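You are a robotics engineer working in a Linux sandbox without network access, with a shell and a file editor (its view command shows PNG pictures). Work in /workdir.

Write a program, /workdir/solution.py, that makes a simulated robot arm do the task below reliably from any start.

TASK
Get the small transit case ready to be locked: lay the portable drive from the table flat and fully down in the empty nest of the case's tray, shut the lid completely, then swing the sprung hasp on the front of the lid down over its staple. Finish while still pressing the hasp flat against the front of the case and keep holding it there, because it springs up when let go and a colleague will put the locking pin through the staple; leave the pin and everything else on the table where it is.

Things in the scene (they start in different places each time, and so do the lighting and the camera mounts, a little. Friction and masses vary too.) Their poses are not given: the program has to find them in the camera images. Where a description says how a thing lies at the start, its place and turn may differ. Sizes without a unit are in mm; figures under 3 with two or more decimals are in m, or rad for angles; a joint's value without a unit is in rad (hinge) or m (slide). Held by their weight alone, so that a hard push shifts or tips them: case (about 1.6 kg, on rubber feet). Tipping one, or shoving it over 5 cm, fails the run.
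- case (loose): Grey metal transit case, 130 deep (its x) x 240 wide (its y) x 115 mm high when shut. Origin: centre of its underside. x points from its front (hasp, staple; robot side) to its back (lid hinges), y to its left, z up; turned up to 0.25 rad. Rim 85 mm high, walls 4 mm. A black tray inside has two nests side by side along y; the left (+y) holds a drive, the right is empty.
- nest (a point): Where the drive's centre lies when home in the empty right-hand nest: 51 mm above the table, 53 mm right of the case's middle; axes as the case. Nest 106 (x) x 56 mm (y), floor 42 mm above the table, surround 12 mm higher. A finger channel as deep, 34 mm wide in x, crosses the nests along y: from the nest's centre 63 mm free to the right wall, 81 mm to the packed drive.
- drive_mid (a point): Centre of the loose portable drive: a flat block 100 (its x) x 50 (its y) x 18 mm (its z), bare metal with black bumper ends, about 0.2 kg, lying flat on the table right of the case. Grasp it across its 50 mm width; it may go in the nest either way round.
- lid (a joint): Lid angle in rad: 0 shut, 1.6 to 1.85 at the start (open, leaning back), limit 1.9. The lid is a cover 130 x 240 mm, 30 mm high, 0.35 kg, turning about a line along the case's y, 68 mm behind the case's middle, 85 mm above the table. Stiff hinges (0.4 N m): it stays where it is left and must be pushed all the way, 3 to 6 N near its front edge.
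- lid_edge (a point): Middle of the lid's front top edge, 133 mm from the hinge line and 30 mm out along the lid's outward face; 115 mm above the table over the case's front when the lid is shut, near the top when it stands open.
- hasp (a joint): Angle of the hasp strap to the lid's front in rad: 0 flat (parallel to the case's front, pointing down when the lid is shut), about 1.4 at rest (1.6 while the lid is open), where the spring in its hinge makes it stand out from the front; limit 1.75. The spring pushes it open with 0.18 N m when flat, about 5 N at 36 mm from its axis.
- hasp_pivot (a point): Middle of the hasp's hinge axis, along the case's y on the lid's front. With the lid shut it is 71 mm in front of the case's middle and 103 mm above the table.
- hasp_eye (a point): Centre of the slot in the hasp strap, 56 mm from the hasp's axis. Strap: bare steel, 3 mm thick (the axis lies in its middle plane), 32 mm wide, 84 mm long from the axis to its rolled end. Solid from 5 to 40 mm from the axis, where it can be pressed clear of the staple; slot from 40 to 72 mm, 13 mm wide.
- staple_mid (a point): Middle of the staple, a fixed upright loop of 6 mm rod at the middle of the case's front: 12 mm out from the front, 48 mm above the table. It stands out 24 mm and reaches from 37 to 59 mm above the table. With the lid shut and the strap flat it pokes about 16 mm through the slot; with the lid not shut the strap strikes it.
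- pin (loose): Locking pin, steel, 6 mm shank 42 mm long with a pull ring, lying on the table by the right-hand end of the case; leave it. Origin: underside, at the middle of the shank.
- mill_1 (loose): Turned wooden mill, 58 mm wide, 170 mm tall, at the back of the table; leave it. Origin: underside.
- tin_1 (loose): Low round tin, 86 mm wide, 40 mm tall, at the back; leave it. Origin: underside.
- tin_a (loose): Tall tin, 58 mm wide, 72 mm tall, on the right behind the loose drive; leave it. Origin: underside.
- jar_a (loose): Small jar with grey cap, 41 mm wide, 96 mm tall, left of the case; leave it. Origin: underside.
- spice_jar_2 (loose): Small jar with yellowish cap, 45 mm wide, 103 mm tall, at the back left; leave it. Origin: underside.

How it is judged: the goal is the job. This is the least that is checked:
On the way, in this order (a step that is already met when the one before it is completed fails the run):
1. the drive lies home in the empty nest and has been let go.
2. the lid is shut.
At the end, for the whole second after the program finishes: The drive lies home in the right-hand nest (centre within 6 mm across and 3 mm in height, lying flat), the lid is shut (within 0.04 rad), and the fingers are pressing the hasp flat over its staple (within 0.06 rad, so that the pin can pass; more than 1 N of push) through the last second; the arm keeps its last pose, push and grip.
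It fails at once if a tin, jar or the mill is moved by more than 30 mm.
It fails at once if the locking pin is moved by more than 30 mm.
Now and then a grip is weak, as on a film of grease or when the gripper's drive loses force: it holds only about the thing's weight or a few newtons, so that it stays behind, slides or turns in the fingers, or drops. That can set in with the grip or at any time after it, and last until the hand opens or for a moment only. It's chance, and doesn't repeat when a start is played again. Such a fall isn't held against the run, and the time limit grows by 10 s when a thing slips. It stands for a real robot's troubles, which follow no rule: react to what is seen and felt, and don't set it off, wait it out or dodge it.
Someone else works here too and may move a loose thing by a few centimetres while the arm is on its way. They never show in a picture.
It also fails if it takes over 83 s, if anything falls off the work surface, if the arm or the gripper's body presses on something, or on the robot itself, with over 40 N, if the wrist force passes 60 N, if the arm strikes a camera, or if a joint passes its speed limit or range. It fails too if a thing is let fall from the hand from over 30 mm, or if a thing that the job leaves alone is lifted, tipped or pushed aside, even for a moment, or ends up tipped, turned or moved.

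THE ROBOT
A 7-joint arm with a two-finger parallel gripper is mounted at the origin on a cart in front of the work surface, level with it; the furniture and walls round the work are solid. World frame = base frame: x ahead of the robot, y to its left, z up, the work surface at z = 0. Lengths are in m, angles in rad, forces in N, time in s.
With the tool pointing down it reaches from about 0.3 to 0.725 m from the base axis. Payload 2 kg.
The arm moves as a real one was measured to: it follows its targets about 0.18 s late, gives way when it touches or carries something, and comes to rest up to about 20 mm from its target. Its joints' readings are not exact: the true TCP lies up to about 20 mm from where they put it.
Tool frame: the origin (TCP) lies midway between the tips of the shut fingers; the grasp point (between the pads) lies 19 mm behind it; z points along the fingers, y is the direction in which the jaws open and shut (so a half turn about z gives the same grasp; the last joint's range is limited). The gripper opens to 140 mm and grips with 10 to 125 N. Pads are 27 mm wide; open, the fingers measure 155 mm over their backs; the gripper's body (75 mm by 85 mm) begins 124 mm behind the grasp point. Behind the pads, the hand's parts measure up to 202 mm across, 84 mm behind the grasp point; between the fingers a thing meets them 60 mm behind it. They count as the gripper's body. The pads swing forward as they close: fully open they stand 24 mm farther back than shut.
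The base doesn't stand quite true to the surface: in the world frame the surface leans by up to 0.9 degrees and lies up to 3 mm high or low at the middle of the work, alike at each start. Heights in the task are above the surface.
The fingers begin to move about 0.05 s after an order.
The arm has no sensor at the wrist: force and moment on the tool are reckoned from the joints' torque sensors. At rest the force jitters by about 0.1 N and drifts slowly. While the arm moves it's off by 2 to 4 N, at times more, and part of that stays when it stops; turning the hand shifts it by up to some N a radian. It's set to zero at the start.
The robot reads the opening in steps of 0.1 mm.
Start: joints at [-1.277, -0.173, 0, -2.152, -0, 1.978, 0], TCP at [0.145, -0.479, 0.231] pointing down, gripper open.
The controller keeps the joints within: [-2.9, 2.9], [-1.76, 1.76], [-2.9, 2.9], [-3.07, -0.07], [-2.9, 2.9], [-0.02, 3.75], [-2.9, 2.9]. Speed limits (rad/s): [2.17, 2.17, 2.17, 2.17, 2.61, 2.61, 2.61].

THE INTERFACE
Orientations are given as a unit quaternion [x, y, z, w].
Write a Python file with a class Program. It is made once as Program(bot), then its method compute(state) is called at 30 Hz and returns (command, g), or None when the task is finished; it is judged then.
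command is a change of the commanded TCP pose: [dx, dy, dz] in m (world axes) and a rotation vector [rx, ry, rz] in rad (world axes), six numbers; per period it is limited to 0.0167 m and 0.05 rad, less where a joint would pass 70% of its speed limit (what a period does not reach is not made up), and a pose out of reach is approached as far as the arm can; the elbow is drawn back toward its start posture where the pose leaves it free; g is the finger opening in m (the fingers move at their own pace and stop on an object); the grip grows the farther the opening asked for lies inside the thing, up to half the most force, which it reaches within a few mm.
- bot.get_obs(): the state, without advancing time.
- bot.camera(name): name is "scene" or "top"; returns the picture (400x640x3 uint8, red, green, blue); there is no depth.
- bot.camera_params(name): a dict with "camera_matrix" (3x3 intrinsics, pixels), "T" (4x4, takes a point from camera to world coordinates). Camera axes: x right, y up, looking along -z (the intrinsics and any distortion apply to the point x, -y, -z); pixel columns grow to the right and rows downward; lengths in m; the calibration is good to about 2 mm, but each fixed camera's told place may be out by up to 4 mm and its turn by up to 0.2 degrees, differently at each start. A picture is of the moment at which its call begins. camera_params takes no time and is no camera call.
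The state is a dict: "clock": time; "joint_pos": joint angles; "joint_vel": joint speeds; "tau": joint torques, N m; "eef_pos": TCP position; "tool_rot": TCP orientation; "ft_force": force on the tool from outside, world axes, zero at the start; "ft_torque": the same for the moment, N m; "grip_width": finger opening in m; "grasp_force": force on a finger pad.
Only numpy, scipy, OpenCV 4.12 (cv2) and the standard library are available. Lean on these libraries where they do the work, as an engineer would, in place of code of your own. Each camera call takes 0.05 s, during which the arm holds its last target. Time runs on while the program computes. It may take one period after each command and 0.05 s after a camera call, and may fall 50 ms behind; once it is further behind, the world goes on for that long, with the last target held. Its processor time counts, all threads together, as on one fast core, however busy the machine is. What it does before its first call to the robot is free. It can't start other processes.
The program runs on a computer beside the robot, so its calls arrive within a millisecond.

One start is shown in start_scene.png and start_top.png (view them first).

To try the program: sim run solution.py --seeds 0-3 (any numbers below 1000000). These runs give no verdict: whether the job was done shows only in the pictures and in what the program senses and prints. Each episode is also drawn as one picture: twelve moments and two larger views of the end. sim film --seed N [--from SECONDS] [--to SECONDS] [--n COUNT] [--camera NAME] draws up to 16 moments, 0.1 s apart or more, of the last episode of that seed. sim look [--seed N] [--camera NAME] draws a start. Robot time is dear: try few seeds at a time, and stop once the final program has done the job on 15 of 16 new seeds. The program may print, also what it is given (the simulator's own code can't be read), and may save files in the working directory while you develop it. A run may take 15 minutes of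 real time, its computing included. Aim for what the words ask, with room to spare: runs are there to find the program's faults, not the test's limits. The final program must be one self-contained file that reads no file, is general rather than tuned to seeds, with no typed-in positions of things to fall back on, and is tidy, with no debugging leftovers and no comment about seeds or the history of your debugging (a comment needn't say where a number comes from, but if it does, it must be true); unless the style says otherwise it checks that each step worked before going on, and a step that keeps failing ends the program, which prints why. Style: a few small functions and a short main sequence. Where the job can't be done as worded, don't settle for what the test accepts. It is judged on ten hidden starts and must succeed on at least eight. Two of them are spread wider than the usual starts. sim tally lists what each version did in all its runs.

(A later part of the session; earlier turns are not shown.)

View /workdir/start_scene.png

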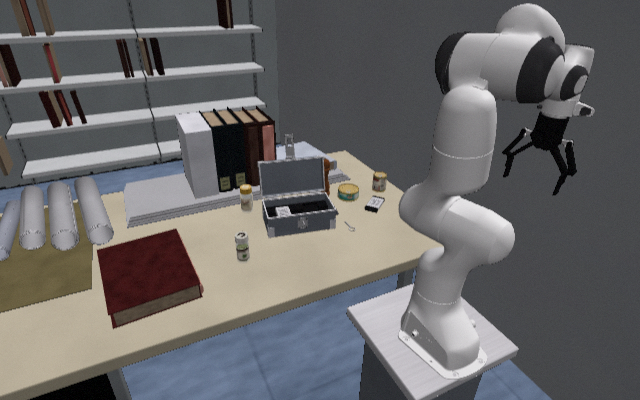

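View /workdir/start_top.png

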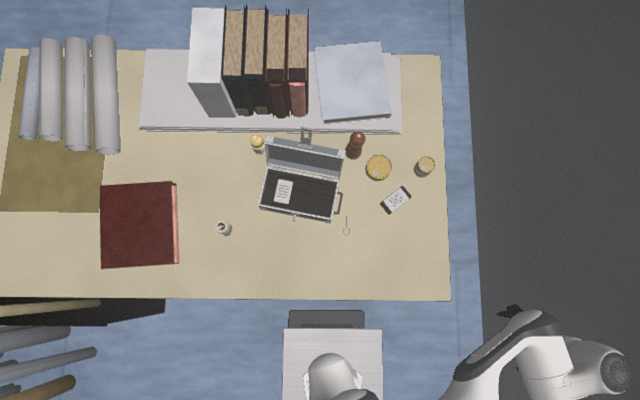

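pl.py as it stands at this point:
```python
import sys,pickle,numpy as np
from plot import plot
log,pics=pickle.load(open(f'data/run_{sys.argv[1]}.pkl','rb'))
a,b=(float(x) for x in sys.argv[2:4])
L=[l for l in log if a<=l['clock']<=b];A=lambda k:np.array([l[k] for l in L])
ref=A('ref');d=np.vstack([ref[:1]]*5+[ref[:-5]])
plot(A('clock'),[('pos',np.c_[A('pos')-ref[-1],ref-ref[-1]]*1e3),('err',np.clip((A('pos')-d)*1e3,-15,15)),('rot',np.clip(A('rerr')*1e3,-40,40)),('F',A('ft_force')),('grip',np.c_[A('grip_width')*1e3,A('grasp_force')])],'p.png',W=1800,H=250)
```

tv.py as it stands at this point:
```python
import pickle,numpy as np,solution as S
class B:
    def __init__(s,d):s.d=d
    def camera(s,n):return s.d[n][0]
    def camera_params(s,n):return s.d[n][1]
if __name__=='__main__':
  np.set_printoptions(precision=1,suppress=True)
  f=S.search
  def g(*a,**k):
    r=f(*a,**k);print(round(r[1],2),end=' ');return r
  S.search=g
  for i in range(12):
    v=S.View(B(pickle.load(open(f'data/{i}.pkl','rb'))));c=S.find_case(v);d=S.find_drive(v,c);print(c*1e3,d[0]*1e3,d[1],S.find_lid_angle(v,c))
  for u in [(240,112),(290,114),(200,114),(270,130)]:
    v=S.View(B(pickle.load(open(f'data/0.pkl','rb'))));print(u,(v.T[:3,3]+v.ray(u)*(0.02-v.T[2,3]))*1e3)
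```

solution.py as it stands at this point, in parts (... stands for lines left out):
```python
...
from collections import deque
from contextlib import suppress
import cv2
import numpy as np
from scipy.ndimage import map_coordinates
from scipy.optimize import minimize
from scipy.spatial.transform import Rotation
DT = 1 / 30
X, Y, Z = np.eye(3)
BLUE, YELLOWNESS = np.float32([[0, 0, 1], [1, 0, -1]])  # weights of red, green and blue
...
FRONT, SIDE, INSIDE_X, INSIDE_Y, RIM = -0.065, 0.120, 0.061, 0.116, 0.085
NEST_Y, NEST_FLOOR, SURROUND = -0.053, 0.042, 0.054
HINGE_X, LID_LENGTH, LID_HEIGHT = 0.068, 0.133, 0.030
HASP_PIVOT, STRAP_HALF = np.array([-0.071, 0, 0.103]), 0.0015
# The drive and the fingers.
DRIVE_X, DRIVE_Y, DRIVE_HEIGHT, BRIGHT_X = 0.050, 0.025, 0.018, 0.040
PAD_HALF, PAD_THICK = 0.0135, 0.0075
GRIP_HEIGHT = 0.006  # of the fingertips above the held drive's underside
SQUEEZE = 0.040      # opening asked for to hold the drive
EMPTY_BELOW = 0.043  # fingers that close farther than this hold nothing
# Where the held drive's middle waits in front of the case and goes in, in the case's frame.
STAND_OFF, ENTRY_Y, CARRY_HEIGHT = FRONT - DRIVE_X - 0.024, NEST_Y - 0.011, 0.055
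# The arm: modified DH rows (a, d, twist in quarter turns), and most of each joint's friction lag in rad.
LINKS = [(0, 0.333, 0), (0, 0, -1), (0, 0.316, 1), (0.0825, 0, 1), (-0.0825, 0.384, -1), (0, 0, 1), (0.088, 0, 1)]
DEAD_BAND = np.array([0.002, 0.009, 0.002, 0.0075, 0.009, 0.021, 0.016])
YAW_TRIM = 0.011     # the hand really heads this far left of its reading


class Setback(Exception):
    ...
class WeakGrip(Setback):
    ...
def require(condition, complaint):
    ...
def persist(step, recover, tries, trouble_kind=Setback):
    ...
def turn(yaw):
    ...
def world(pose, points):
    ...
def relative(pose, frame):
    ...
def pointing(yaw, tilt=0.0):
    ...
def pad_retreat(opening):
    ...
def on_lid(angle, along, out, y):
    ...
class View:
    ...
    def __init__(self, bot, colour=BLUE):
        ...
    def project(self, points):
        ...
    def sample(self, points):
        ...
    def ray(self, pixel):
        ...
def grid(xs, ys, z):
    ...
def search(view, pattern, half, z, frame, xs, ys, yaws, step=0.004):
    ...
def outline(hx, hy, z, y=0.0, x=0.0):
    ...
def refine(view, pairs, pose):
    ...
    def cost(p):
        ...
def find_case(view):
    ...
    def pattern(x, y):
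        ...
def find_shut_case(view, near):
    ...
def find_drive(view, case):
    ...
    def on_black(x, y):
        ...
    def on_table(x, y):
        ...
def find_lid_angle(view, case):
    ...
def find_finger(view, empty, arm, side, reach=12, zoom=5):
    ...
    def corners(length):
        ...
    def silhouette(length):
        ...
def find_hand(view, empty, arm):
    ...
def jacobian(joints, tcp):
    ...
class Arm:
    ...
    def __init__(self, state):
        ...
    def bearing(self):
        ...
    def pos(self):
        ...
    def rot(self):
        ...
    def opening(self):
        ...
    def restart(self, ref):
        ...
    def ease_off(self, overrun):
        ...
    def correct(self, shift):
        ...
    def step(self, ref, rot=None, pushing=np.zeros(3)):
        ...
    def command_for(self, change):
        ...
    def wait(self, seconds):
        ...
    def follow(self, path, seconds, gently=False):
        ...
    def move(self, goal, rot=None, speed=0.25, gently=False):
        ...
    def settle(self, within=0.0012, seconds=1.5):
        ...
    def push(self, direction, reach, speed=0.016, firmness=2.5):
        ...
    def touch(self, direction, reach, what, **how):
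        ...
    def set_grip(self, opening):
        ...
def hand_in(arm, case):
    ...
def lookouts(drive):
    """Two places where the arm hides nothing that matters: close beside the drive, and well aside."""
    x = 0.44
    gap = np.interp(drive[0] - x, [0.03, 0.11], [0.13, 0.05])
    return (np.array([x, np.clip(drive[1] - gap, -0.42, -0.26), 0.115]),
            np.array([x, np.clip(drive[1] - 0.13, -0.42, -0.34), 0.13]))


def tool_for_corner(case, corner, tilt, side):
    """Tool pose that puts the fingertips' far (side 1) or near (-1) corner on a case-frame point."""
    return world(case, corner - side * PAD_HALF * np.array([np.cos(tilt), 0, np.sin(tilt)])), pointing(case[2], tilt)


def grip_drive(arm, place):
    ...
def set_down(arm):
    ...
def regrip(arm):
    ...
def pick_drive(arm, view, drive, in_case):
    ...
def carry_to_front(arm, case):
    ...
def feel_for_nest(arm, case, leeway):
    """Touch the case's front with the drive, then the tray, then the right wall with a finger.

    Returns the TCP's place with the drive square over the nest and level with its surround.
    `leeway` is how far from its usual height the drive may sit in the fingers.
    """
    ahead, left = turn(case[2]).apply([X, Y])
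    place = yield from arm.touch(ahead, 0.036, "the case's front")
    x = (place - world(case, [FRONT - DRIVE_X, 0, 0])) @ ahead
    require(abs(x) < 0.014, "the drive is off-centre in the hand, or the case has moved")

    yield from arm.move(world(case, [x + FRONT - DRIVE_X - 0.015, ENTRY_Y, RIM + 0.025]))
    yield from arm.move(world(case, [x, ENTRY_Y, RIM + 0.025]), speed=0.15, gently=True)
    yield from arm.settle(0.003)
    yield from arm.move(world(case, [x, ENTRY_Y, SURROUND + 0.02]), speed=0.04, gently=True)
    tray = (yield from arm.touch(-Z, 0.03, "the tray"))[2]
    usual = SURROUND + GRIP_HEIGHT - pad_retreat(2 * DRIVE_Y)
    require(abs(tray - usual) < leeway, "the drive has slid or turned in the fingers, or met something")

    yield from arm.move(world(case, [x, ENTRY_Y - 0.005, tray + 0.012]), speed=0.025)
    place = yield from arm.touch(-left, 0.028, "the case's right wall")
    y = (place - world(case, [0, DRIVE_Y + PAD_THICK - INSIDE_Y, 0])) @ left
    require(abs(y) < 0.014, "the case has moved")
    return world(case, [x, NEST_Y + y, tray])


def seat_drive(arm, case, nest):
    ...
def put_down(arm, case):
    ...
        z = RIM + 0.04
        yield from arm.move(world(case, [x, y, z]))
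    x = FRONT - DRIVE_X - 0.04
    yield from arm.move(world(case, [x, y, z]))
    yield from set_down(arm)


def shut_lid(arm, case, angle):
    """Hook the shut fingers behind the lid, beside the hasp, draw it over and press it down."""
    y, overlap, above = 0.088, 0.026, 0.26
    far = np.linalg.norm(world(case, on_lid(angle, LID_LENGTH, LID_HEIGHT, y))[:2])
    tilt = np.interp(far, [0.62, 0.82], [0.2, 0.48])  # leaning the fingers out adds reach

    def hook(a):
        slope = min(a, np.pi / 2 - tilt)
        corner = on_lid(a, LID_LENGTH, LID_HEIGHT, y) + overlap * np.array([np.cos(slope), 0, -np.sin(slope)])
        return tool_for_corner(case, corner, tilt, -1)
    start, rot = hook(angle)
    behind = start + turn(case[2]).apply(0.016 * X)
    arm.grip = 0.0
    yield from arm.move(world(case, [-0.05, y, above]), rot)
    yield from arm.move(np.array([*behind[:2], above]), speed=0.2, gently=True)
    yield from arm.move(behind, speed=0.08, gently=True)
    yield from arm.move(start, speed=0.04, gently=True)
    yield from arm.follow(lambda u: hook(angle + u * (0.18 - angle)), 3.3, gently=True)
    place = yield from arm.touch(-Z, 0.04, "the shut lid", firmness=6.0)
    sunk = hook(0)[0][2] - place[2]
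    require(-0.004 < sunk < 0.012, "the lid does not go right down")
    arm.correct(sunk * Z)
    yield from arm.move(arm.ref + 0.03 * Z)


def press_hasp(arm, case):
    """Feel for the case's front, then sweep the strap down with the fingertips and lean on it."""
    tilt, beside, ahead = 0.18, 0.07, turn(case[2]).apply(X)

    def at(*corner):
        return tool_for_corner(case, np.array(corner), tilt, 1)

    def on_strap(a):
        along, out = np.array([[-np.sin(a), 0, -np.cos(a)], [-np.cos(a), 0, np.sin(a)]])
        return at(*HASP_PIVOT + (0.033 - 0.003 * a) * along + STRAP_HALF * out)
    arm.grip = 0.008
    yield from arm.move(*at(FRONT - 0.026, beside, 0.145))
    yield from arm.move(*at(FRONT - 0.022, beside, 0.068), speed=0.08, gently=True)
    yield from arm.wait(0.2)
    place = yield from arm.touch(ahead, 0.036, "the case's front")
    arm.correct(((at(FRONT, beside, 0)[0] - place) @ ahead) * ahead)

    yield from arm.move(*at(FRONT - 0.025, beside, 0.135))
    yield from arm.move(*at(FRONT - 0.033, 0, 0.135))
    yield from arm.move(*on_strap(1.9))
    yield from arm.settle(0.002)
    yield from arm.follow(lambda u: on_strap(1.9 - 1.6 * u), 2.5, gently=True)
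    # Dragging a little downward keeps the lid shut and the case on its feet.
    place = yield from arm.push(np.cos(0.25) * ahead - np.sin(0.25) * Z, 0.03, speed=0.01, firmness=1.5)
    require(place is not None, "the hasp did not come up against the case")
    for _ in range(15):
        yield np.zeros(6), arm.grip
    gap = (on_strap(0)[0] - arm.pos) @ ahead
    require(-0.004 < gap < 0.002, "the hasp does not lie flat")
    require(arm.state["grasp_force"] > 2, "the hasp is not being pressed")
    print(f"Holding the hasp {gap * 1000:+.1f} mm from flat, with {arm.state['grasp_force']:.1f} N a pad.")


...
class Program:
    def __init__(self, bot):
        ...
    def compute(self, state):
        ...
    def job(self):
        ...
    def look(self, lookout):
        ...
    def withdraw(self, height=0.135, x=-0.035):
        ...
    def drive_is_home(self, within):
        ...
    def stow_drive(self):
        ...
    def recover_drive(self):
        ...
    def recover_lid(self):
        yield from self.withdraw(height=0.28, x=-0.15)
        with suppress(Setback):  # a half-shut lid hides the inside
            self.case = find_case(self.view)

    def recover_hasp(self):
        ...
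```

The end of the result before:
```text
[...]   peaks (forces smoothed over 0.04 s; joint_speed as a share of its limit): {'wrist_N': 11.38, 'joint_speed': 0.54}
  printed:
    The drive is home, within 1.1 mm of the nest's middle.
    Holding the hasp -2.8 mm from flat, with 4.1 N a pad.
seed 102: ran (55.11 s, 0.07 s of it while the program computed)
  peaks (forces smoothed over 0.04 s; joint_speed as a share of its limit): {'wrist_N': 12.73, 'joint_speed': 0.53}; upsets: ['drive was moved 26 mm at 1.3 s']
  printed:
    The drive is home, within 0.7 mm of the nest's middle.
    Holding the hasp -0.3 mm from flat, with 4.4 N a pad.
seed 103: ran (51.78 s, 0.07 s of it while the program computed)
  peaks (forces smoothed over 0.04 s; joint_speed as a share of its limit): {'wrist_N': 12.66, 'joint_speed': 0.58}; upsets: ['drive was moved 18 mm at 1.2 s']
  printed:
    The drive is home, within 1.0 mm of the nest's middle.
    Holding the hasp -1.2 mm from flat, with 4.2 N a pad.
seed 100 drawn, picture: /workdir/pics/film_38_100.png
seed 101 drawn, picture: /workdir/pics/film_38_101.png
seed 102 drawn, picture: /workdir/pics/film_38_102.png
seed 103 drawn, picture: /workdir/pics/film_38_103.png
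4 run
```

```bash
cd /workdir; sim film --seed 100 --from 11 --to 22 --n 12 --camera top; cat solution.py devtail.py > dev.py; sim run dev.py --seeds 100-101
```

```text
picture: /workdir/pics/part_2_100.png
seed 100: ran (74.98 s, 0.26 s of it while the program computed)
  peaks (forces smoothed over 0.04 s; joint_speed as a share of its limit): {'wrist_N': 11.36, 'joint_speed': 0.65}
  printed:
      0.1 case [ 577.7    1.1 -228.8] drive [ 532.9 -306.1 1461.6]
      2.5 case [ 577.8    1.1 -230.3] drive [ 532.9 -306.1 1461.6]
      2.5   correct [-2.6  4.3  0. ]
      7.8   push [-0. -0. -1.] [ 533.3 -306.6    4.4] off [ 0.4 -0.6  0. ] rot [ 5.3  0.7 -3.8] dF [-1.8 -0.5  5.3] g 2.9
      7.8   correct [  1.4  -3.6 -10.6]
     17.3   push [ 1.  -0.2  0. ] None off [-0.  -0.2 -1.1] rot [-1.8 11.7  2.2] dF [-0.9  1.1  0.7] g 62.2
    Trying again: the case's front was not felt where it should be.
     19.8   push [-0. -0. -1.] [413.3 -25.6   4. ] off [1.  0.3 0. ] rot [ 0.2 -0.1 -0.1] dF [1.1 1.5 3.9] g 62.4
     23.8 case [ 577.7    1.1 -229.2] drive [ 400.7  -24.6 -230.7]
     23.8   correct [ 1.2 -1.4  0. ]
     29.5   push [-0. -0. -1.] [401.  -24.7 -10.7] off [ 0.3 -0.2  0. ] rot [ 2.4  1.  -2.8] dF [-0.8  1.6  7. ] g 3.2
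     29.5   correct [-0.6  1.7  4.5]
     34.8   push [ 1.  -0.2  0. ] [451.  -35.2  53.5] off [-0.  -0.1 -1.5] rot [0.8 8.8 0.3] dF [-2.4  2.6  3.4] g 63.8
     39.8   push [-0. -0. -1.] [562.9 -61.4  62.1] off [-0.  -0.2  0. ] rot [-0.8  1.3 -1.1] dF [-1.9 -0.   1.5] g 64.0
     41.9   push [-0.2 -1.  -0. ] [558.5 -81.   73.1] off [ 0.2 -0.  -1. ] rot [2.  1.7 0.4] dF [0.2 4.7 1.1] g 67.0
     46.3   push [-0. -0. -1.] [566.6 -51.4  54.4] off [ 1.3 -0.1  0. ] rot [ 0.6 -0.1  0.4] dF [-0.8  1.9  3.1] g 65.0
     50.8 case [ 577.9    1.1 -228.5] drive IN CASE [1.4 0.1 2.3]
    The drive is home, within 1.4 mm of the nest's middle.
     50.8 find_lid_angle 1800.0000000000007
     60.7   push [-0. -0. -1.] [575.4  90.8 120.5] off [-3.7 -0.4  0. ] rot [-1.9  8.3 -1.2] dF [-6.   0.4  7.1] g 3.8
     60.7   gap/sunk -0.9 g 3.8
     60.7   correct [-0.  -0.  -0.9]
     65.8   push [ 1.  -0.2  0. ] [526.5  83.6  65.2] off [-0.3 -1.3 -0.4] rot [-4.8  6.4 -2. ] dF [-3.   0.3  1.9] g 1.7
     65.8   correct [-9.3  2.2 -0. ]
     72.9   push [ 0.9 -0.2 -0.2] [494.3  21.1  66.8] off [-0.2  0.5 -1.1] rot [ 0.4  2.8 -1.9] dF [-4.4  2.   2.6] g 4.0
     73.4   gap/sunk 0.1 g 4.0
    Holding the hasp +0.1 mm from flat, with 4.0 N a pad.
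    key 2571866 q4min -2.7213017097306373 q4max -1.578440943284861
seed 101: ran (68.89 s, 0.23 s of it while the program computed)
  peaks (forces smoothed over 0.04 s; joint_speed as a share of its limit): {'wrist_N': 15.87, 'joint_speed': 0.7}
  printed:
      0.1 case [557.1 173.1  46.3] drive [ 467.9 -137.2 -768.9]
      2.5 case [557.1 173.1  46.3] drive [ 467.9 -137.2 -772. ]
      2.5   correct [-4.3 10.2  0. ]
      7.8   push [-0. -0. -1.] [ 468.2 -137.5    1.5] off [ 0.3 -0.2  0. ] rot [ 3.8 -1.5  0.2] dF [-0.5  0.5  5.5] g 2.7
      7.8   correct [ 1.  -2.  -7.7]
    Trying again: the grip has gone weak.
    Trying again: the drive slipped out of the fingers.
     13.1 case [557.1 173.1  46.4] drive [ 464.6 -135.8 -777.3]
     13.1   correct [ 2.3 -0.1  0. ]
     18.5   push [-0. -0. -1.] [ 464.5 -136.7   -6.3] off [-0.1 -0.9  0. ] rot [ 4.9 -0.2 -0.2] dF [-3.6  2.  12.8] g 6.5
     18.5   correct [-0.   0.   0.1]
    Trying again: the grip has gone weak.
     20.8   push [-0. -0. -1.] [ 465.  -136.3   -2.2] off [ 0.4 -0.5  0. ] rot [-0.5 -0.5  1.6] dF [-2.5  0.6 17.3] g 13.9
     28.9   push [1. 0. 0.] [443.3 103.4  53.5] off [ 0.  -0.5 -1.5] rot [ 0.7 12.1 -0.6] dF [-4.  -1.9 -0.9] g 63.6
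     33.2   push [-0. -0. -1.] [558.5 109.3  59.7] off [0.3 0.1 0. ] rot [-0.   0.9 -1. ] dF [-0.8  2.6  1.2] g 63.8
     35.2   push [ 0. -1. -0.] [561.8  87.9  72.6] off [2.7 0.1 0.9] rot [ 0.6 -4.7 -0.1] dF [0.5 0.7 1.9] g 65.4
     39.6   push [-0. -0. -1.] [558.2 118.4  51.3] off [0.5 0.1 0. ] rot [ 0.4  2.9 -0.5] dF [-1.8 -2.8  1.6] g 65.0
     44.4 case [557.2 173.3  47.4] drive IN CASE [  0.4   0.9 -15.2]
    The drive is home, within 1.7 mm of the nest's middle.
     44.4 find_lid_angle 1870.000000000001
     55.4   push [-0. -0. -1.] [534.  259.4 117.7] off [ 0.3 -0.9  0. ] rot [-0.9 -5.  -2.4] dF [-6.4 -2.  13.2] g 6.8
     55.4   gap/sunk 2.1 g 6.8
     55.4   correct [0.  0.  2.1]
     59.4   push [1. 0. 0.] [469.1 237.6  63.5] off [ 0.1 -1.7 -2.1] rot [-4.6  3.4 -3.7] dF [-1.8  2.3 -0.2] g 1.2
     59.4   correct [6.6 0.3 0. ]
     66.8   push [ 1.   0.  -0.2] [474.5 169.9  66.3] off [-0.2  0.5 -0.9] rot [-0.7  2.2 -1.7] dF [-4.1  1.1  2.1] g 3.7
     67.3   gap/sunk -3.1 g 3.8
    Holding the hasp -3.1 mm from flat, with 3.8 N a pad.
    key 2675438 q4min -2.7961047525742035 q4max -1.5210729431257966
seed 100 drawn, picture: /workdir/pics/film_40_100.png
seed 101 drawn, picture: /workdir/pics/film_40_101.png
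2 run
```

```bash
cd /workdir; python3 pl.py 2675438 46 57; python3 - <<'E'
import pickle,numpy as np,solution as S,cv2
from tv import B
np.set_printoptions(precision=1,suppress=True,linewidth=160)
log,pics=pickle.load(open('data/run_2571866.pkl','rb'))
c=S.find_case(S.View(B(pics[0][2])));e=S.View(B(pics[0][2]))
for l in log[::6]:
    if 13<l['clock']<17.6: print('%.2f'%l['clock'],S.relative(np.r_[l['pos'][:2],0],c)[:2]*1e3,S.relative(np.r_[l['ref'][:2],0],c)[:2]*1e3,l['ft_force'],l['joint_pos'])
out=[]
for n,o,p in pics:
    if n=='look':
        v=S.View(B(p));a=S.Arm(o);print(o['eef_pos']*1e3,o['joint_pos'],[(x*1e3,m) for x,m in(S.find_finger(v,e,a,s) for s in(-1,1))]);u=v.project(o['eef_pos'])
        out.append(cv2.resize(cv2.getRectSubPix(p['top'][0],(120,120),tuple(u)),(480,480),interpolation=cv2.INTER_CUBIC)[...,::-1])
log,pics=pickle.load(open('data/run_2675438.pkl','rb'))
for n,o,p in (pics[-4],pics[-3],pics[-1]):out.append(cv2.resize(p['top'][0][130:250,235:355,::-1],(480,480),interpolation=cv2.INTER_CUBIC))
cv2.imwrite('z.png',np.vstack([np.hstack(out[:3]),np.hstack(out[3:])]))
E
```

View /workdir/p.png

View /workdir/z.png

```text
13.13 [-138.8 -220.9] [-139.6 -203.7] [-0.1  0.7 -0.3] [-0.4 -0.1 -0.  -2.6 -0.   2.4 -0.2]
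13.33 [-139.5 -209.3] [-140.8 -165. ] [-0.4 -0.8 -1.6] [-0.4 -0.1  0.  -2.6 -0.   2.4 -0.1]
13.53 [-137.6 -174.1] [-142.3 -118.9] [-0.   1.2 -0.9] [-0.4 -0.1  0.1 -2.6 -0.   2.4 -0.1]
13.73 [-138.7 -125.5] [-143.5  -80.2] [ 1.7  1.9 -0.8] [-0.3 -0.2  0.1 -2.6 -0.   2.4  0. ]
13.93 [-146.9  -84.7] [-144.  -64.] [ 0.5  2.3 -1. ] [-0.3 -0.2  0.2 -2.6  0.   2.4  0.1]
14.13 [-149.   -68.6] [-139.  -64.] [ 1.3  2.4 -1.3] [-0.2 -0.2  0.2 -2.6  0.   2.4  0.1]
14.33 [-144.2  -70.1] [-135.8  -64. ] [-0.9  0.3 -1.9] [-0.2 -0.2  0.2 -2.6  0.   2.4  0.1]
14.53 [-137.4  -65.9] [-132.6  -64. ] [-0.1  0.4 -1.2] [-0.2 -0.2  0.2 -2.6  0.   2.4  0.2]
14.73 [-134.1  -63.8] [-129.4  -64. ] [-0.5  1.2 -0.9] [-0.2 -0.2  0.2 -2.6  0.   2.4  0.2]
14.93 [-131.4  -65.3] [-126.2  -64. ] [-1.6  0.9 -1.6] [-0.2 -0.1  0.2 -2.6  0.   2.4  0.2]
15.13 [-128.   -64.4] [-123.  -64.] [-1.4  1.4 -2.1] [-0.2 -0.1  0.1 -2.6  0.   2.4  0.2]
15.33 [-124.6  -63.9] [-119.8  -64. ] [-0.9  1.6 -2.9] [-0.2 -0.1  0.1 -2.6  0.   2.4  0.2]
15.53 [-121.3  -65.1] [-116.6  -64. ] [-0.3  1.6 -1.6] [-0.2 -0.1  0.1 -2.5  0.   2.4  0.2]
15.73 [-118.3  -64.2] [-113.4  -64. ] [ 0.1  1.3 -0.4] [-0.2 -0.1  0.1 -2.5  0.   2.4  0.2]
15.93 [-117.2  -64.1] [-110.2  -64. ] [ 1.3  2.1 -0.5] [-0.2 -0.1  0.1 -2.5  0.   2.4  0.2]
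16.13 [-118.6  -65.1] [-107.  -64.] [ 0.9  1.3 -1.4] [-0.2 -0.1  0.1 -2.5  0.   2.4  0.2]
16.33 [-115.7  -64.3] [-103.8  -64. ] [ 0.8  2.2 -0.9] [-0.2 -0.1  0.1 -2.5  0.   2.4  0.2]
16.53 [-112.8  -64.1] [-100.6  -64. ] [ 1.7  1.6 -0.3] [-0.2 -0.1  0.1 -2.5  0.   2.4  0.2]
16.73 [-109.7  -64.3] [-97.4 -64. ] [ 2.   2.3 -1.3] [-0.2 -0.1  0.1 -2.5  0.   2.4  0.2]
16.93 [-106.4  -64.2] [-94.2 -64. ] [ 1.5  2.7 -0.5] [-0.2 -0.1  0.1 -2.5  0.   2.4  0.2]
17.13 [-103.1  -64. ] [-91. -64.] [ 1.3  2.1 -0.9] [-0.2 -0.1  0.1 -2.5  0.   2.4  0.2]
17.33 [-102.8  -64.2] [-103.3  -64. ] [ 0.   3.  -0.6] [-0.1 -0.   0.1 -2.5  0.   2.4  0.2]
17.53 [-103.1  -63.6] [-120.3  -64. ] [ 1.6  2.  -1.3] [-0.1 -0.   0.1 -2.5  0.   2.4  0.2]
[ 440.  -372.2  113.6] [-0.8 -0.  -0.1 -2.5  0.9  2.6 -1.6] [(array([-2.7,  4.2, -0. ]), np.float32(0.08119649)), (array([ 0.8,  6.8, -0. ]), np.float32(0.26801163))]
[ 440.7 -419.2  136.5] [-0.2  0.  -0.7 -2.3  0.8  2.5 -1.5] [(array([-1.5,  3.4, -0. ]), np.float32(0.07366039)), (array([ 3.8,  5.5, -0. ]), np.float32(0.33178905))]
[ 440.9 -416.1  133.5] [-0.5  0.  -0.5 -2.3  0.8  2.5 -1.6] [(array([-0.7,  5.1, -0. ]), np.float32(0.079419665)), (array([ 2. ,  7.1, -0. ]), np.float32(0.34437206))]
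```

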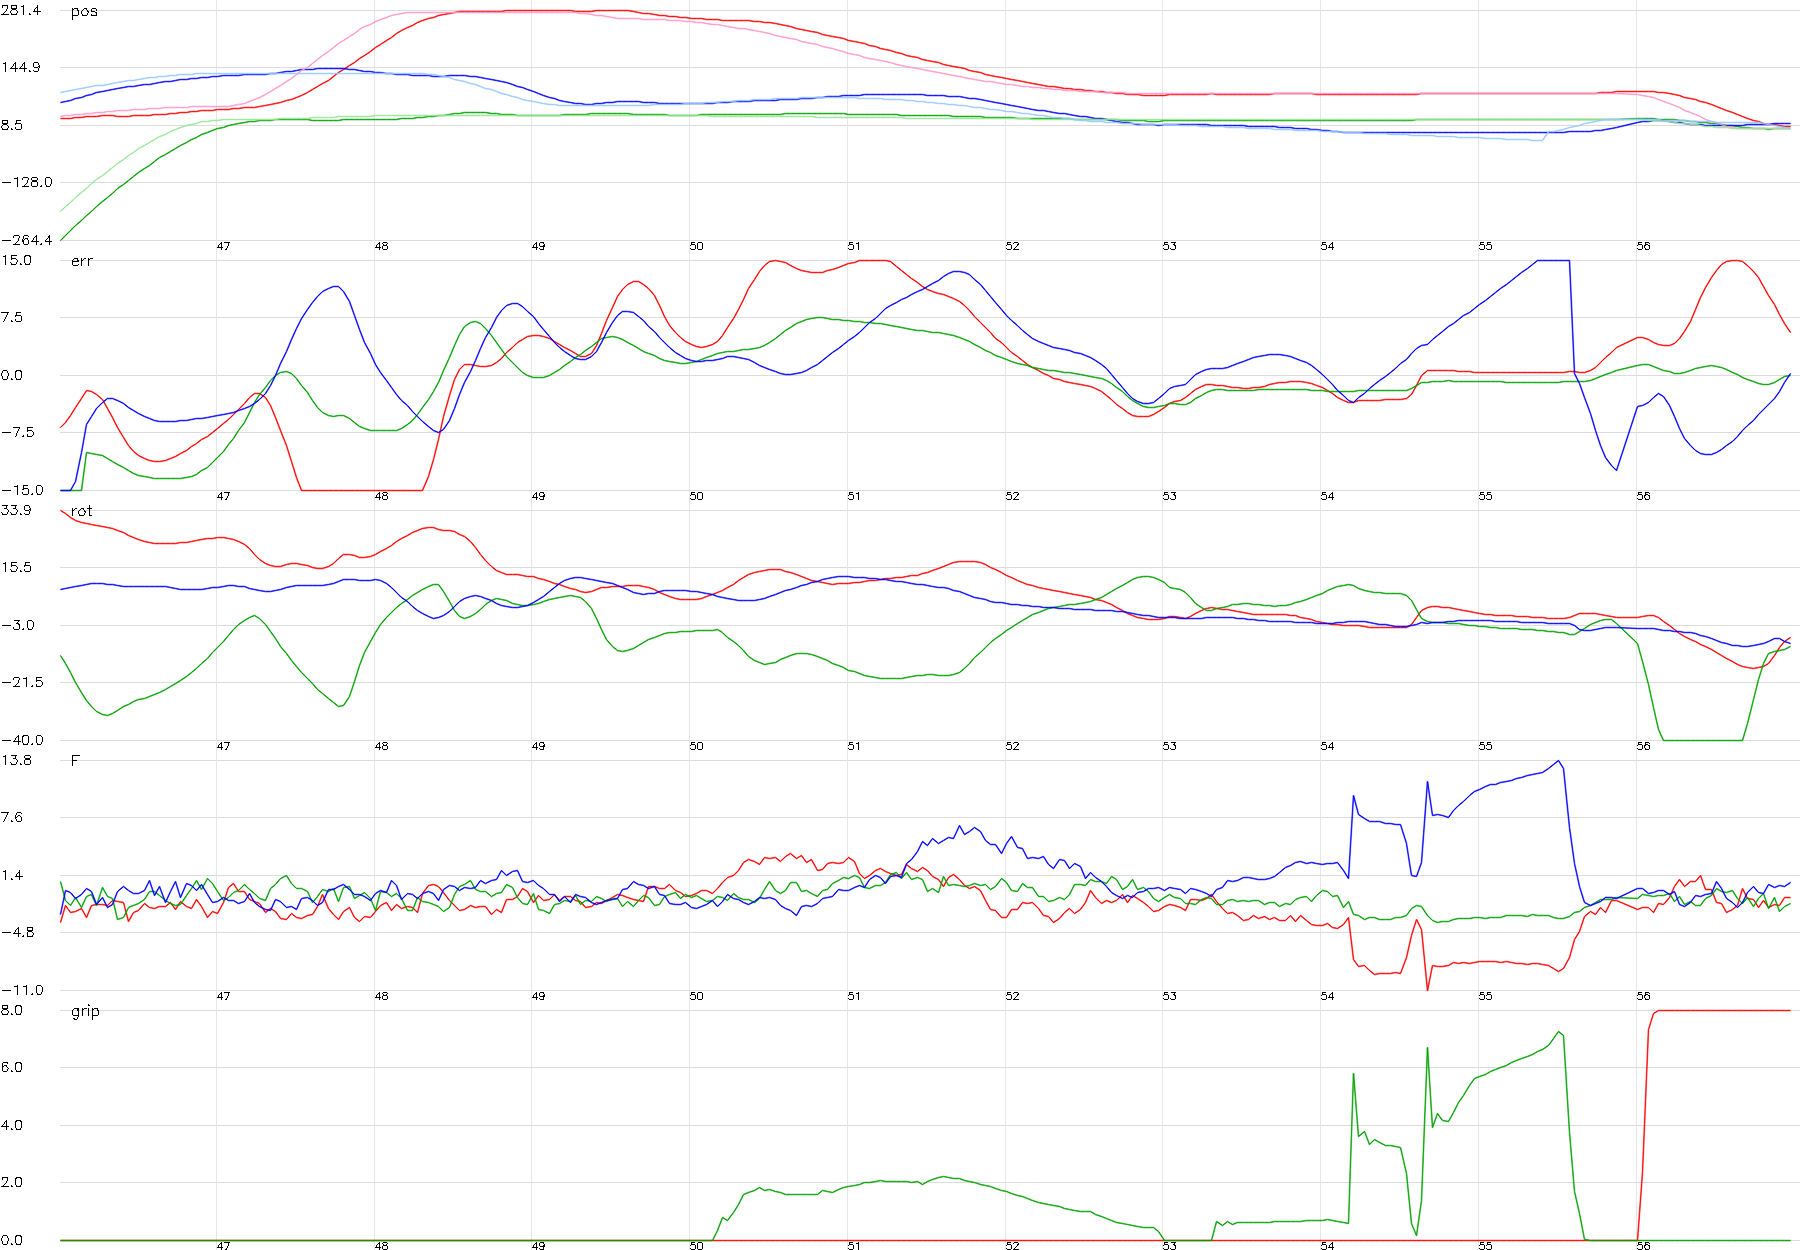

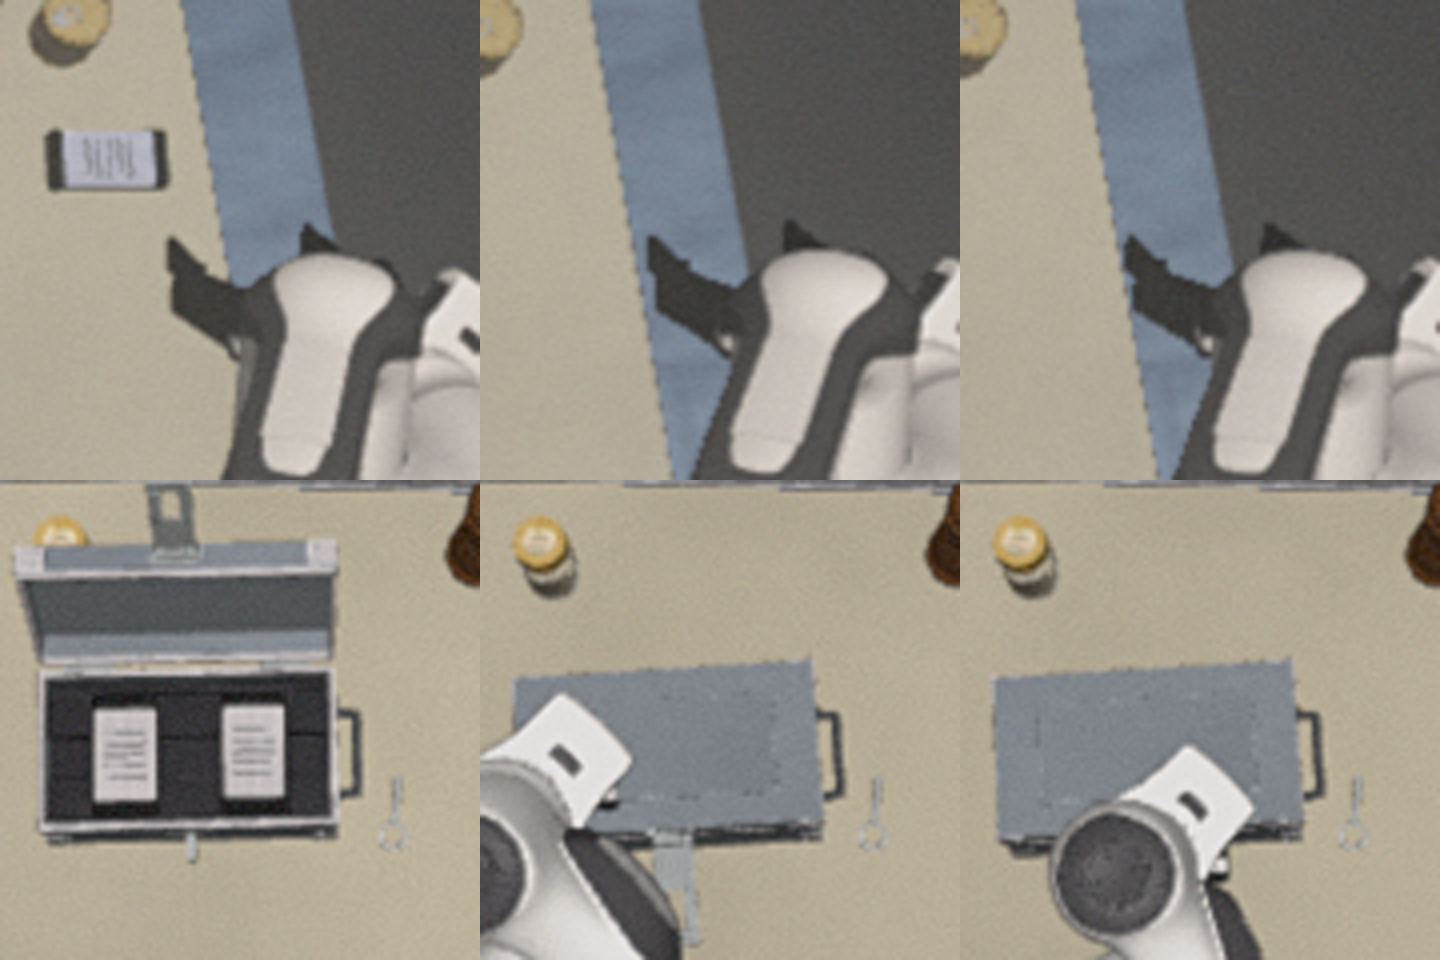

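```bash
cd /workdir; python3 - <<'E'
s=open('solution.py').read()
def rep(a,b):
    global s
    assert a in s,a
    s=s.replace(a,b)
a=s.index("def shut_lid(");b=s.index("def press_hasp(")
s=s[:a]+'''def shut_lid(arm, case, angle):
    """Hook the open fingers behind the lid, astride the hasp, draw it over and press it down.

    Pulling on both sides alike keeps the case from swinging round on its feet. The fingertips
    reach only a little below the lid's edge, which keeps them above the mill.
    """
    arm.grip, above = 0.11, 0.26
    far = np.linalg.norm(world(case, on_lid(angle, LID_LENGTH, LID_HEIGHT, 0))[:2])
    tilt = np.interp(far, [0.64, 0.82], [0.2, 0.48])  # leaning the fingers out adds reach

    def hook(a):
        slope, overlap = min(a, np.pi / 2 - tilt), np.interp(a, [0.7, 1.2, 1.9], [0.028, 0.021, 0.016])
        corner = on_lid(a, LID_LENGTH, LID_HEIGHT, 0) + overlap * np.array([np.cos(slope), 0, -np.sin(slope)])
        return tool_for_corner(case, corner, tilt, -1, arm.grip)
    start, rot = hook(angle)
    behind = start + turn(case[2]).apply(0.02 * X)
    yield from arm.move(world(case, [-0.06, 0, above]), rot)
    yield from arm.settle(0.012)
    yield from arm.move(np.array([*behind[:2], above]), speed=0.2, gently=True)
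    yield from arm.move(behind, speed=0.06, gently=True)
    yield from arm.move(start, speed=0.04, gently=True)
    yield from arm.follow(lambda u: hook(angle + u * (0.18 - angle)), 3.3, gently=True)
    place = yield from arm.touch(-Z, 0.04, "the shut lid", firmness=5.0)
    sunk = hook(0)[0][2] - place[2]
    require(abs(sunk) < 0.009, "the lid does not go right down")
    arm.correct(sunk * Z)
    yield from arm.move(arm.ref + 0.04 * Z)


'''+s[b:]
rep('''def tool_for_corner(case, corner, tilt, side):''','''def tool_for_corner(case, corner, tilt, side, opening):''')
rep('''    return world(case, corner - side * PAD_HALF * np.array([np.cos(tilt), 0, np.sin(tilt)])), pointing(case[2], tilt)
''','''    rot = pointing(case[2], tilt)
    return world(case, corner) + rot.apply([-side * PAD_HALF, 0, pad_retreat(opening)]), rot
''')
rep("tool_for_corner(case, np.array(corner), tilt, 1)","tool_for_corner(case, corner, tilt, 1, arm.grip)")
rep("FRONT - DRIVE_X - 0.024,","FRONT - DRIVE_X - 0.026,")
rep('''arm.touch(ahead, 0.036, "the case's front")
    x =''','''arm.touch(ahead, 0.05, "the case's front")
    x =''')
rep("abs(x) < 0.014","abs(x) < 0.02")
rep('''at(FRONT - 0.022, beside, 0.068), speed=0.08, gently=True)
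    yield from arm.wait(0.2)
    place = yield from arm.touch(ahead, 0.036,''','''at(FRONT - 0.022, beside, 0.068), speed=0.08, gently=True)
    yield from arm.wait(0.2)
    place = yield from arm.touch(ahead, 0.045,''')
rep("self.withdraw(height=0.28, x=-0.15)","self.withdraw(height=0.3, x=-0.16)")
open('solution.py','w').write(s)
E
cat solution.py devtail.py > dev.py; sim run dev.py --seeds 101;  sim run dev.py --seeds 7
```

```text
seed 101: ran (56.9 s, 0.2 s of it while the program computed)
  peaks (forces smoothed over 0.04 s; joint_speed as a share of its limit): {'wrist_N': 10.68, 'joint_speed': 0.55}
  printed:
      0.1 case [557.1 173.1  46.3] drive [ 467.9 -137.2 -768.9]
      2.6 case [557.1 173.2  46. ] drive [ 467.9 -137.2 -773.2]
      2.6   correct [-3.9 10.7  0. ]
      7.8   push [-0. -0. -1.] [ 468.3 -137.4    1.5] off [ 0.3 -0.2  0. ] rot [ 3.9 -1.5  0.1] dF [-0.4  0.5  5. ] g 2.7
      7.8   correct [ 1.  -2.  -7.7]
     15.5   push [1. 0. 0.] [447.3 103.6  53.7] off [ 0.  -0.4 -1.3] rot [ 1.3  8.7 -0.2] dF [-3.5 -1.3  3.7] g 63.4
     19.8   push [-0. -0. -1.] [562.7 109.4  60.1] off [0.5 0.1 0. ] rot [-0.1  0.4 -1. ] dF [0.7 0.5 3.1] g 63.6
     22.0   push [ 0. -1. -0.] [565.2  87.1  72.5] off [2.  0.1 0.3] rot [ 0.7 -3.1 -0.2] dF [-0.2  2.  -0.3] g 65.2
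     26.8   push [-0. -0. -1.] [562.6 117.6  48.1] off [0.8 0.2 0. ] rot [ 0.6  1.  -0.3] dF [1.6 0.7 3.1] g 63.6
     31.6 case [557.2 173.2  46.7] drive IN CASE [0.5 0.1 5.7]
    The drive is home, within 0.7 mm of the nest's middle.
     31.6 find_lid_angle 1870.000000000001
     42.2   push [-0. -0. -1.] [541.4 170.6 105.6] off [-2.8 -2.   0. ] rot [-2.5  7.2 -6.1] dF [-2.7 -2.2  7.2] g 3.1
     42.2   gap/sunk 1.1 g 3.1
     42.2   correct [0.  0.  1.1]
     46.9   push [1. 0. 0.] [477.8 239.   65.2] off [ 0.  -0.5 -0.5] rot [-1.   0.2 -5.7] dF [-3.8 -0.3  5.1] g 1.8
     46.9   correct [-2.1 -0.1 -0. ]
     54.8   push [ 1.   0.  -0.2] [471.5 169.9  66.6] off [-0.4  0.7 -1.3] rot [-0.7  3.3 -0.8] dF [-6.1  0.1  3.8] g 3.9
     55.3   gap/sunk -0.1 g 4.0
    Holding the hasp -0.1 mm from flat, with 4.0 N a pad.
    key 2675438 q4min -2.7429160054235933 q4max -1.525187945361444
seed 101 drawn, picture: /workdir/pics/film_41_101.png
1 run
seed 7: ran (56.58 s, 0.14 s of it while the program computed)
  peaks (forces smoothed over 0.04 s; joint_speed as a share of its limit): {'wrist_N': 12.38, 'joint_speed': 0.53}
  printed:
      0.1 case [ 585.8   74.8 -136.2] drive [ 505.9 -249.3  602.1]
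      2.5 case [ 585.8   74.8 -136.2] drive [ 505.9 -249.2  607.1]
      2.5   correct [-1.7 10.8  0. ]
      7.0   push [-0. -0. -1.] [ 506.3 -249.7    4.2] off [ 0.5 -0.5  0. ] rot [ 7.1 -2.2 -1.8] dF [-2.3  0.5  7.8] g 2.8
      7.0   correct [  1.2  -3.3 -10.4]
     15.0   push [ 1.  -0.1  0. ] [470.6  25.9  53.4] off [-0.  -0.1 -1.6] rot [-1.4 12.4  1.3] dF [-5.5  0.8  0. ] g 62.8
     19.5   push [-0. -0. -1.] [585.3  10.3  60.7] off [ 0.7 -0.1  0. ] rot [ 0.2 -0.6 -1.3] dF [-0.1 -1.1  2.5] g 63.1
     21.7   push [-0.1 -1.  -0. ] [583.5 -12.5  72.9] off [ 2.  -0.3  0.2] rot [ 0.2 -3.5 -0. ] dF [1.5 2.4 0.7] g 64.8
     26.6   push [-0. -0. -1.] [586.8  18.   49. ] off [1.2 0.1 0. ] rot [ 1.2 -0.4 -0.1] dF [-1.  -0.1  6.5] g 63.1
     31.3 case [ 585.8   74.8 -135.7] drive IN CASE [ 1.4 -0.2  2.6]
    The drive is home, within 1.5 mm of the nest's middle.
     31.3 find_lid_angle 1820.0000000000007
     41.6   push [-0. -0. -1.] [570.6  75.3 103.6] off [-2.3 -1.2  0. ] rot [-1.6  8.  -3.2] dF [-6.3 -0.8  6.5] g 3.3
     41.6   gap/sunk 3.0 g 3.3
     41.6   correct [0. 0. 3.]
     46.6   push [ 1.  -0.1  0. ] [523.  153.7  65.5] off [-0.  -0.3 -0.2] rot [-2.2  0.3 -4. ] dF [-3.9 -0.8 -0.4] g 1.6
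     46.6   correct [-5.4  0.7 -0. ]
     54.5   push [ 1.  -0.1 -0.2] [501.   87.1  66.3] off [-0.3  0.8 -1.6] rot [-0.2  3.3 -1.6] dF [-5.7  2.5  2.9] g 4.4
     55.0   gap/sunk -0.1 g 4.4
    Holding the hasp -0.1 mm from flat, with 4.4 N a pad.
    key 2895346 q4min -2.6411410502665404 q4max -1.5211273209629685
seed 7 drawn, picture: /workdir/pics/film_42_7.png
1 run
```

```bash
cd /workdir; python3 pl.py 2675438 33 56;  mv p.png p1.png; python3 pl.py 2895346 33 43; sim film --seed 7 --from 34.5 --to 40.5 --n 9
```

View /workdir/p1.png

View /workdir/pics/part_3_7.png

```text
picture: /workdir/pics/part_3_7.png
```

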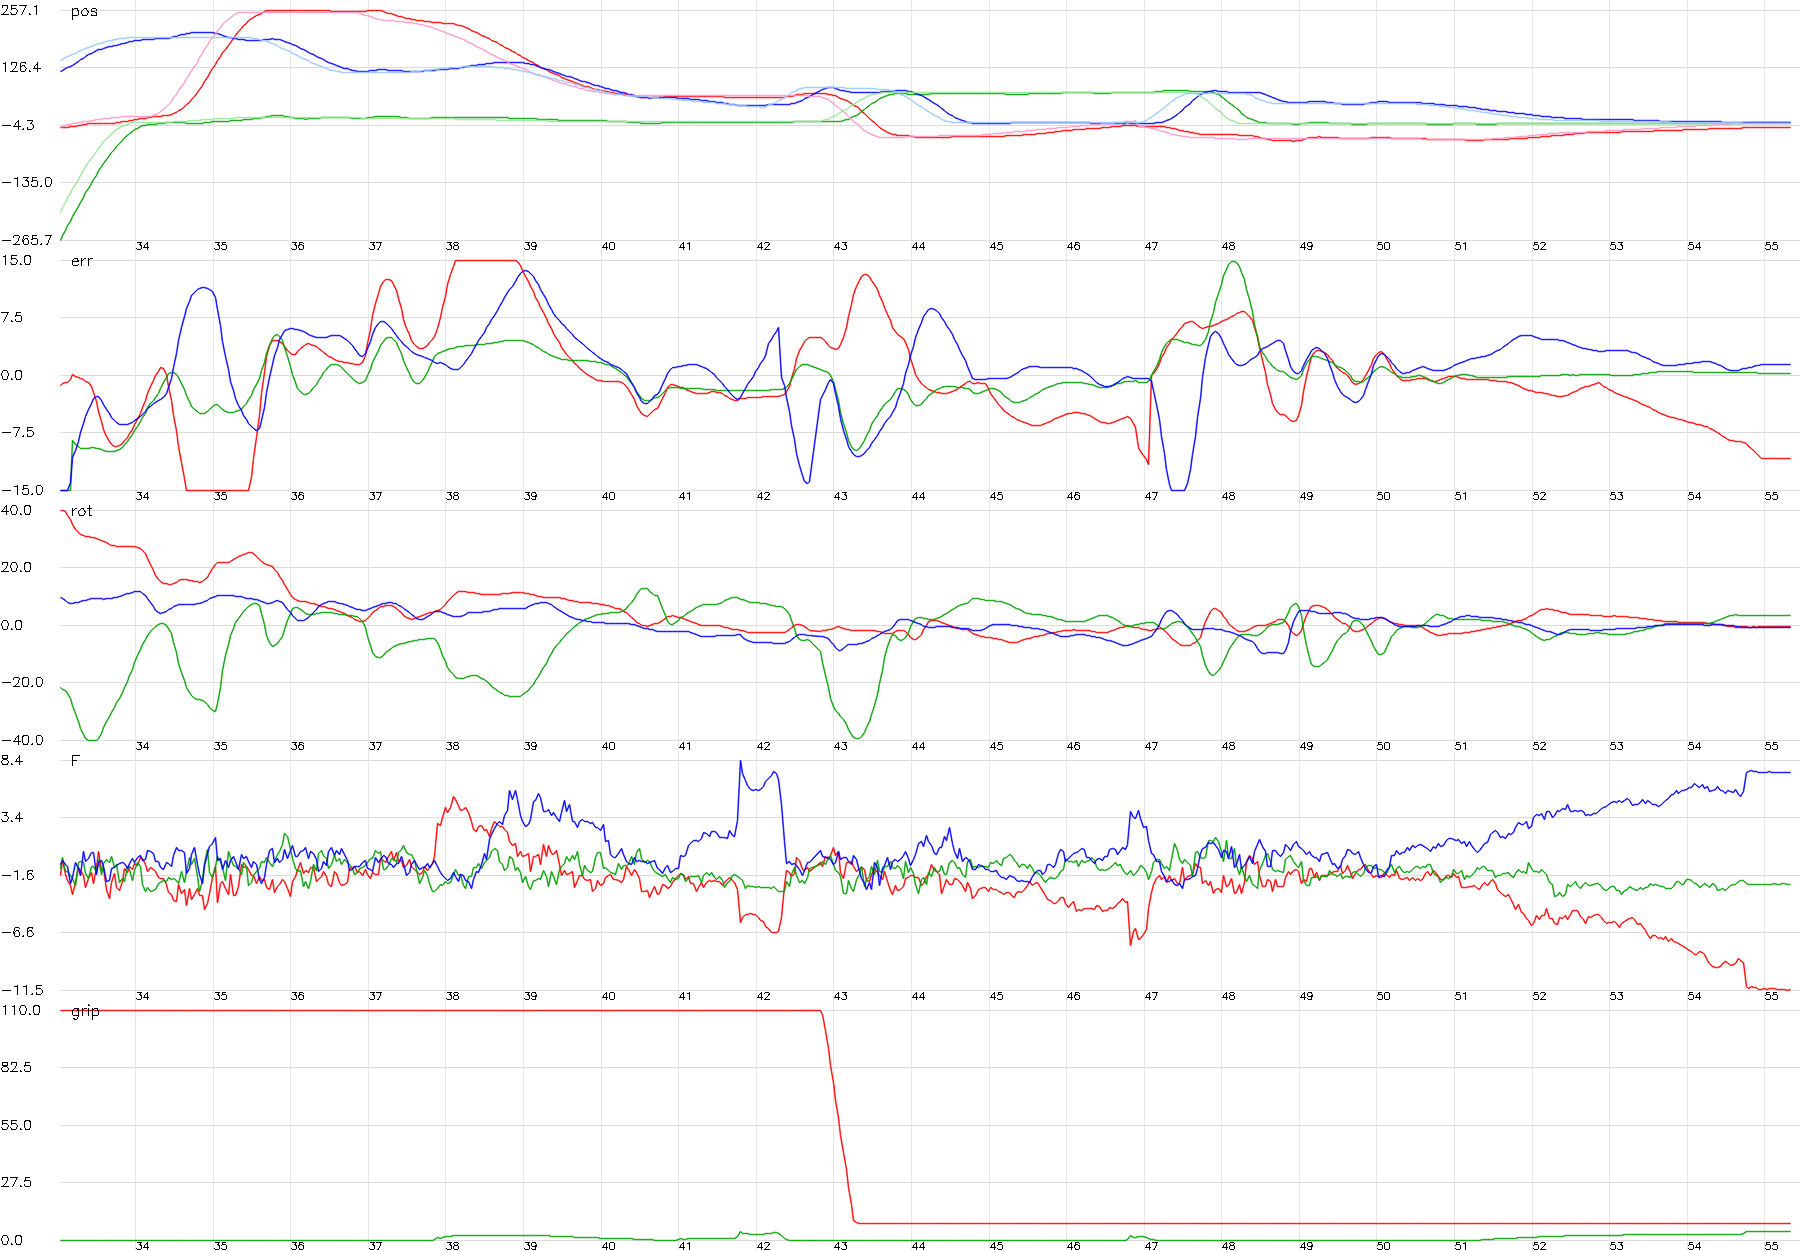

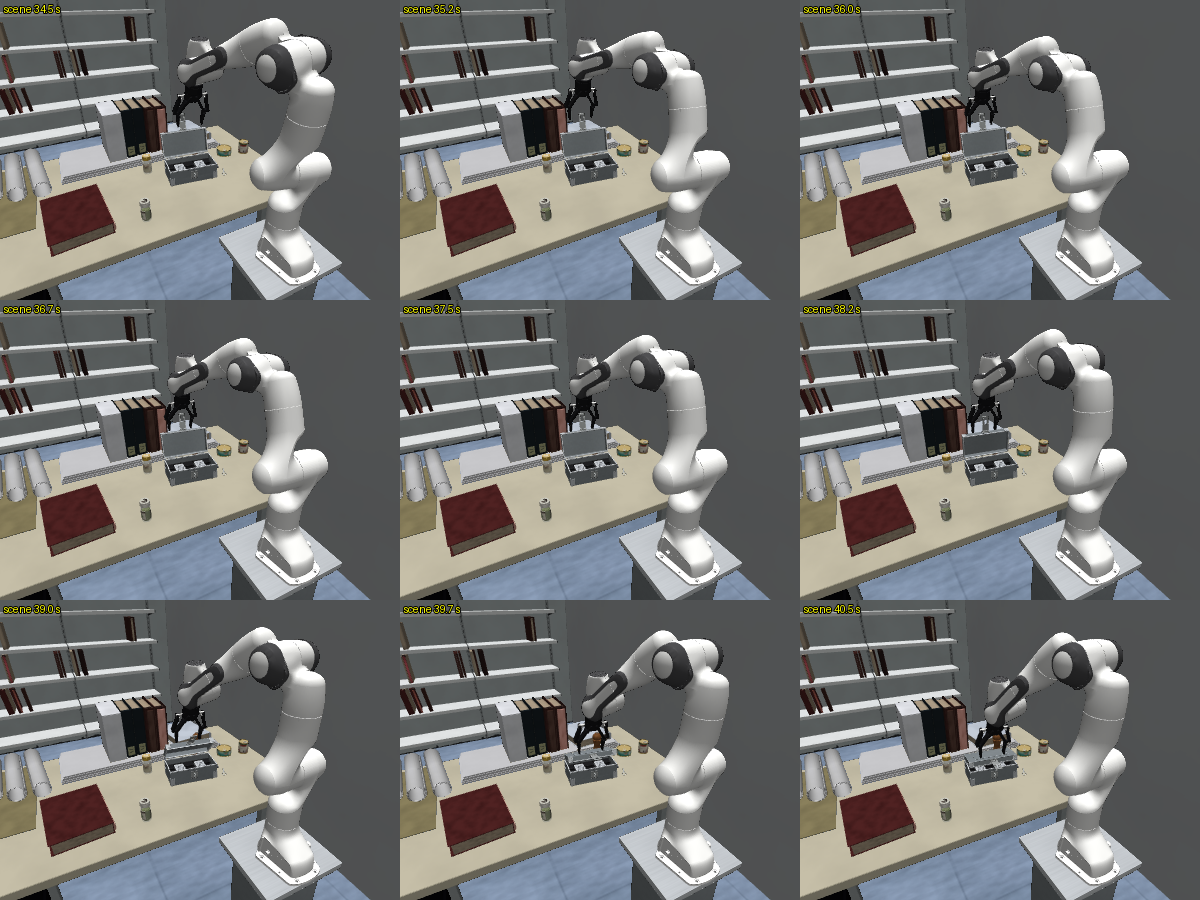

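```bash
cd /workdir; sim run solution.py --seeds 200-203; sim run solution.py --seeds 204-207
```

```text
seed 200: ran (56.34 s, 0.07 s of it while the program computed)
  peaks (forces smoothed over 0.04 s; joint_speed as a share of its limit): {'wrist_N': 12.59, 'joint_speed': 0.53}
  printed:
    The drive is home, within 1.0 mm of the nest's middle.
    Holding the hasp -0.0 mm from flat, with 4.3 N a pad.
seed 201: ran (55.38 s, 0.07 s of it while the program computed)
  peaks (forces smoothed over 0.04 s; joint_speed as a share of its limit): {'wrist_N': 12.12, 'joint_speed': 0.57}
  printed:
    The drive is home, within 1.2 mm of the nest's middle.
    Holding the hasp -0.4 mm from flat, with 4.4 N a pad.
seed 202: ran (55.14 s, 0.07 s of it while the program computed)
  peaks (forces smoothed over 0.04 s; joint_speed as a share of its limit): {'wrist_N': 12.84, 'joint_speed': 0.53}
  printed:
    The drive is home, within 1.1 mm of the nest's middle.
    Holding the hasp -0.8 mm from flat, with 4.5 N a pad.
seed 203: ran (59.81 s, 0.07 s of it while the program computed)
  peaks (forces smoothed over 0.04 s; joint_speed as a share of its limit): {'wrist_N': 11.78, 'joint_speed': 0.6}; upsets: ['drive was moved 23 mm at 1.6 s']
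  printed:
    Trying again: the grip has gone weak.
    The drive is home, within 0.8 mm of the nest's middle.
    Holding the hasp -0.6 mm from flat, with 4.1 N a pad.
seed 200 drawn, picture: /workdir/pics/film_46_200.png
seed 201 drawn, picture: /workdir/pics/film_46_201.png
seed 202 drawn, picture: /workdir/pics/film_46_202.png
seed 203 drawn, picture: /workdir/pics/film_46_203.png
4 run
seed 204: ran (57.71 s, 0.07 s of it while the program computed)
  peaks (forces smoothed over 0.04 s; joint_speed as a share of its limit): {'wrist_N': 12.52, 'joint_speed': 0.56}
  printed:
    The drive is home, within 0.8 mm of the nest's middle.
    Holding the hasp -0.3 mm from flat, with 4.3 N a pad.
seed 205: ran (53.61 s, 0.07 s of it while the program computed)
  peaks (forces smoothed over 0.04 s; joint_speed as a share of its limit): {'wrist_N': 13.15, 'joint_speed': 0.59}; upsets: ['drive was moved 21 mm at 1.9 s']
  printed:
    The drive is home, within 0.6 mm of the nest's middle.
    Holding the hasp -0.8 mm from flat, with 4.6 N a pad.
seed 206: ran (72.33 s, 0.15 s of it while the program computed)
  peaks (forces smoothed over 0.04 s; joint_speed as a share of its limit): {'wrist_N': 13.06, 'joint_speed': 0.62}; upsets: ['drive was moved 22 mm at 3.0 s']
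  printed:
    Trying again: the case's front was not felt where it should be.
    The drive is home, within 1.1 mm of the nest's middle.
    Holding the hasp -0.7 mm from flat, with 4.7 N a pad.
seed 207: ran (55.18 s, 0.07 s of it while the program computed)
  peaks (forces smoothed over 0.04 s; joint_speed as a share of its limit): {'wrist_N': 12.68, 'joint_speed': 0.53}; upsets: ['drive was moved 16 mm at 1.2 s']
  printed:
    The drive is home, within 1.6 mm of the nest's middle.
    Holding the hasp +0.4 mm from flat, with 4.5 N a pad.
seed 204 drawn, picture: /workdir/pics/film_50_204.png
seed 205 drawn, picture: /workdir/pics/film_50_205.png
seed 206 drawn, picture: /workdir/pics/film_50_206.png
seed 207 drawn, picture: /workdir/pics/film_50_207.png
4 run
```

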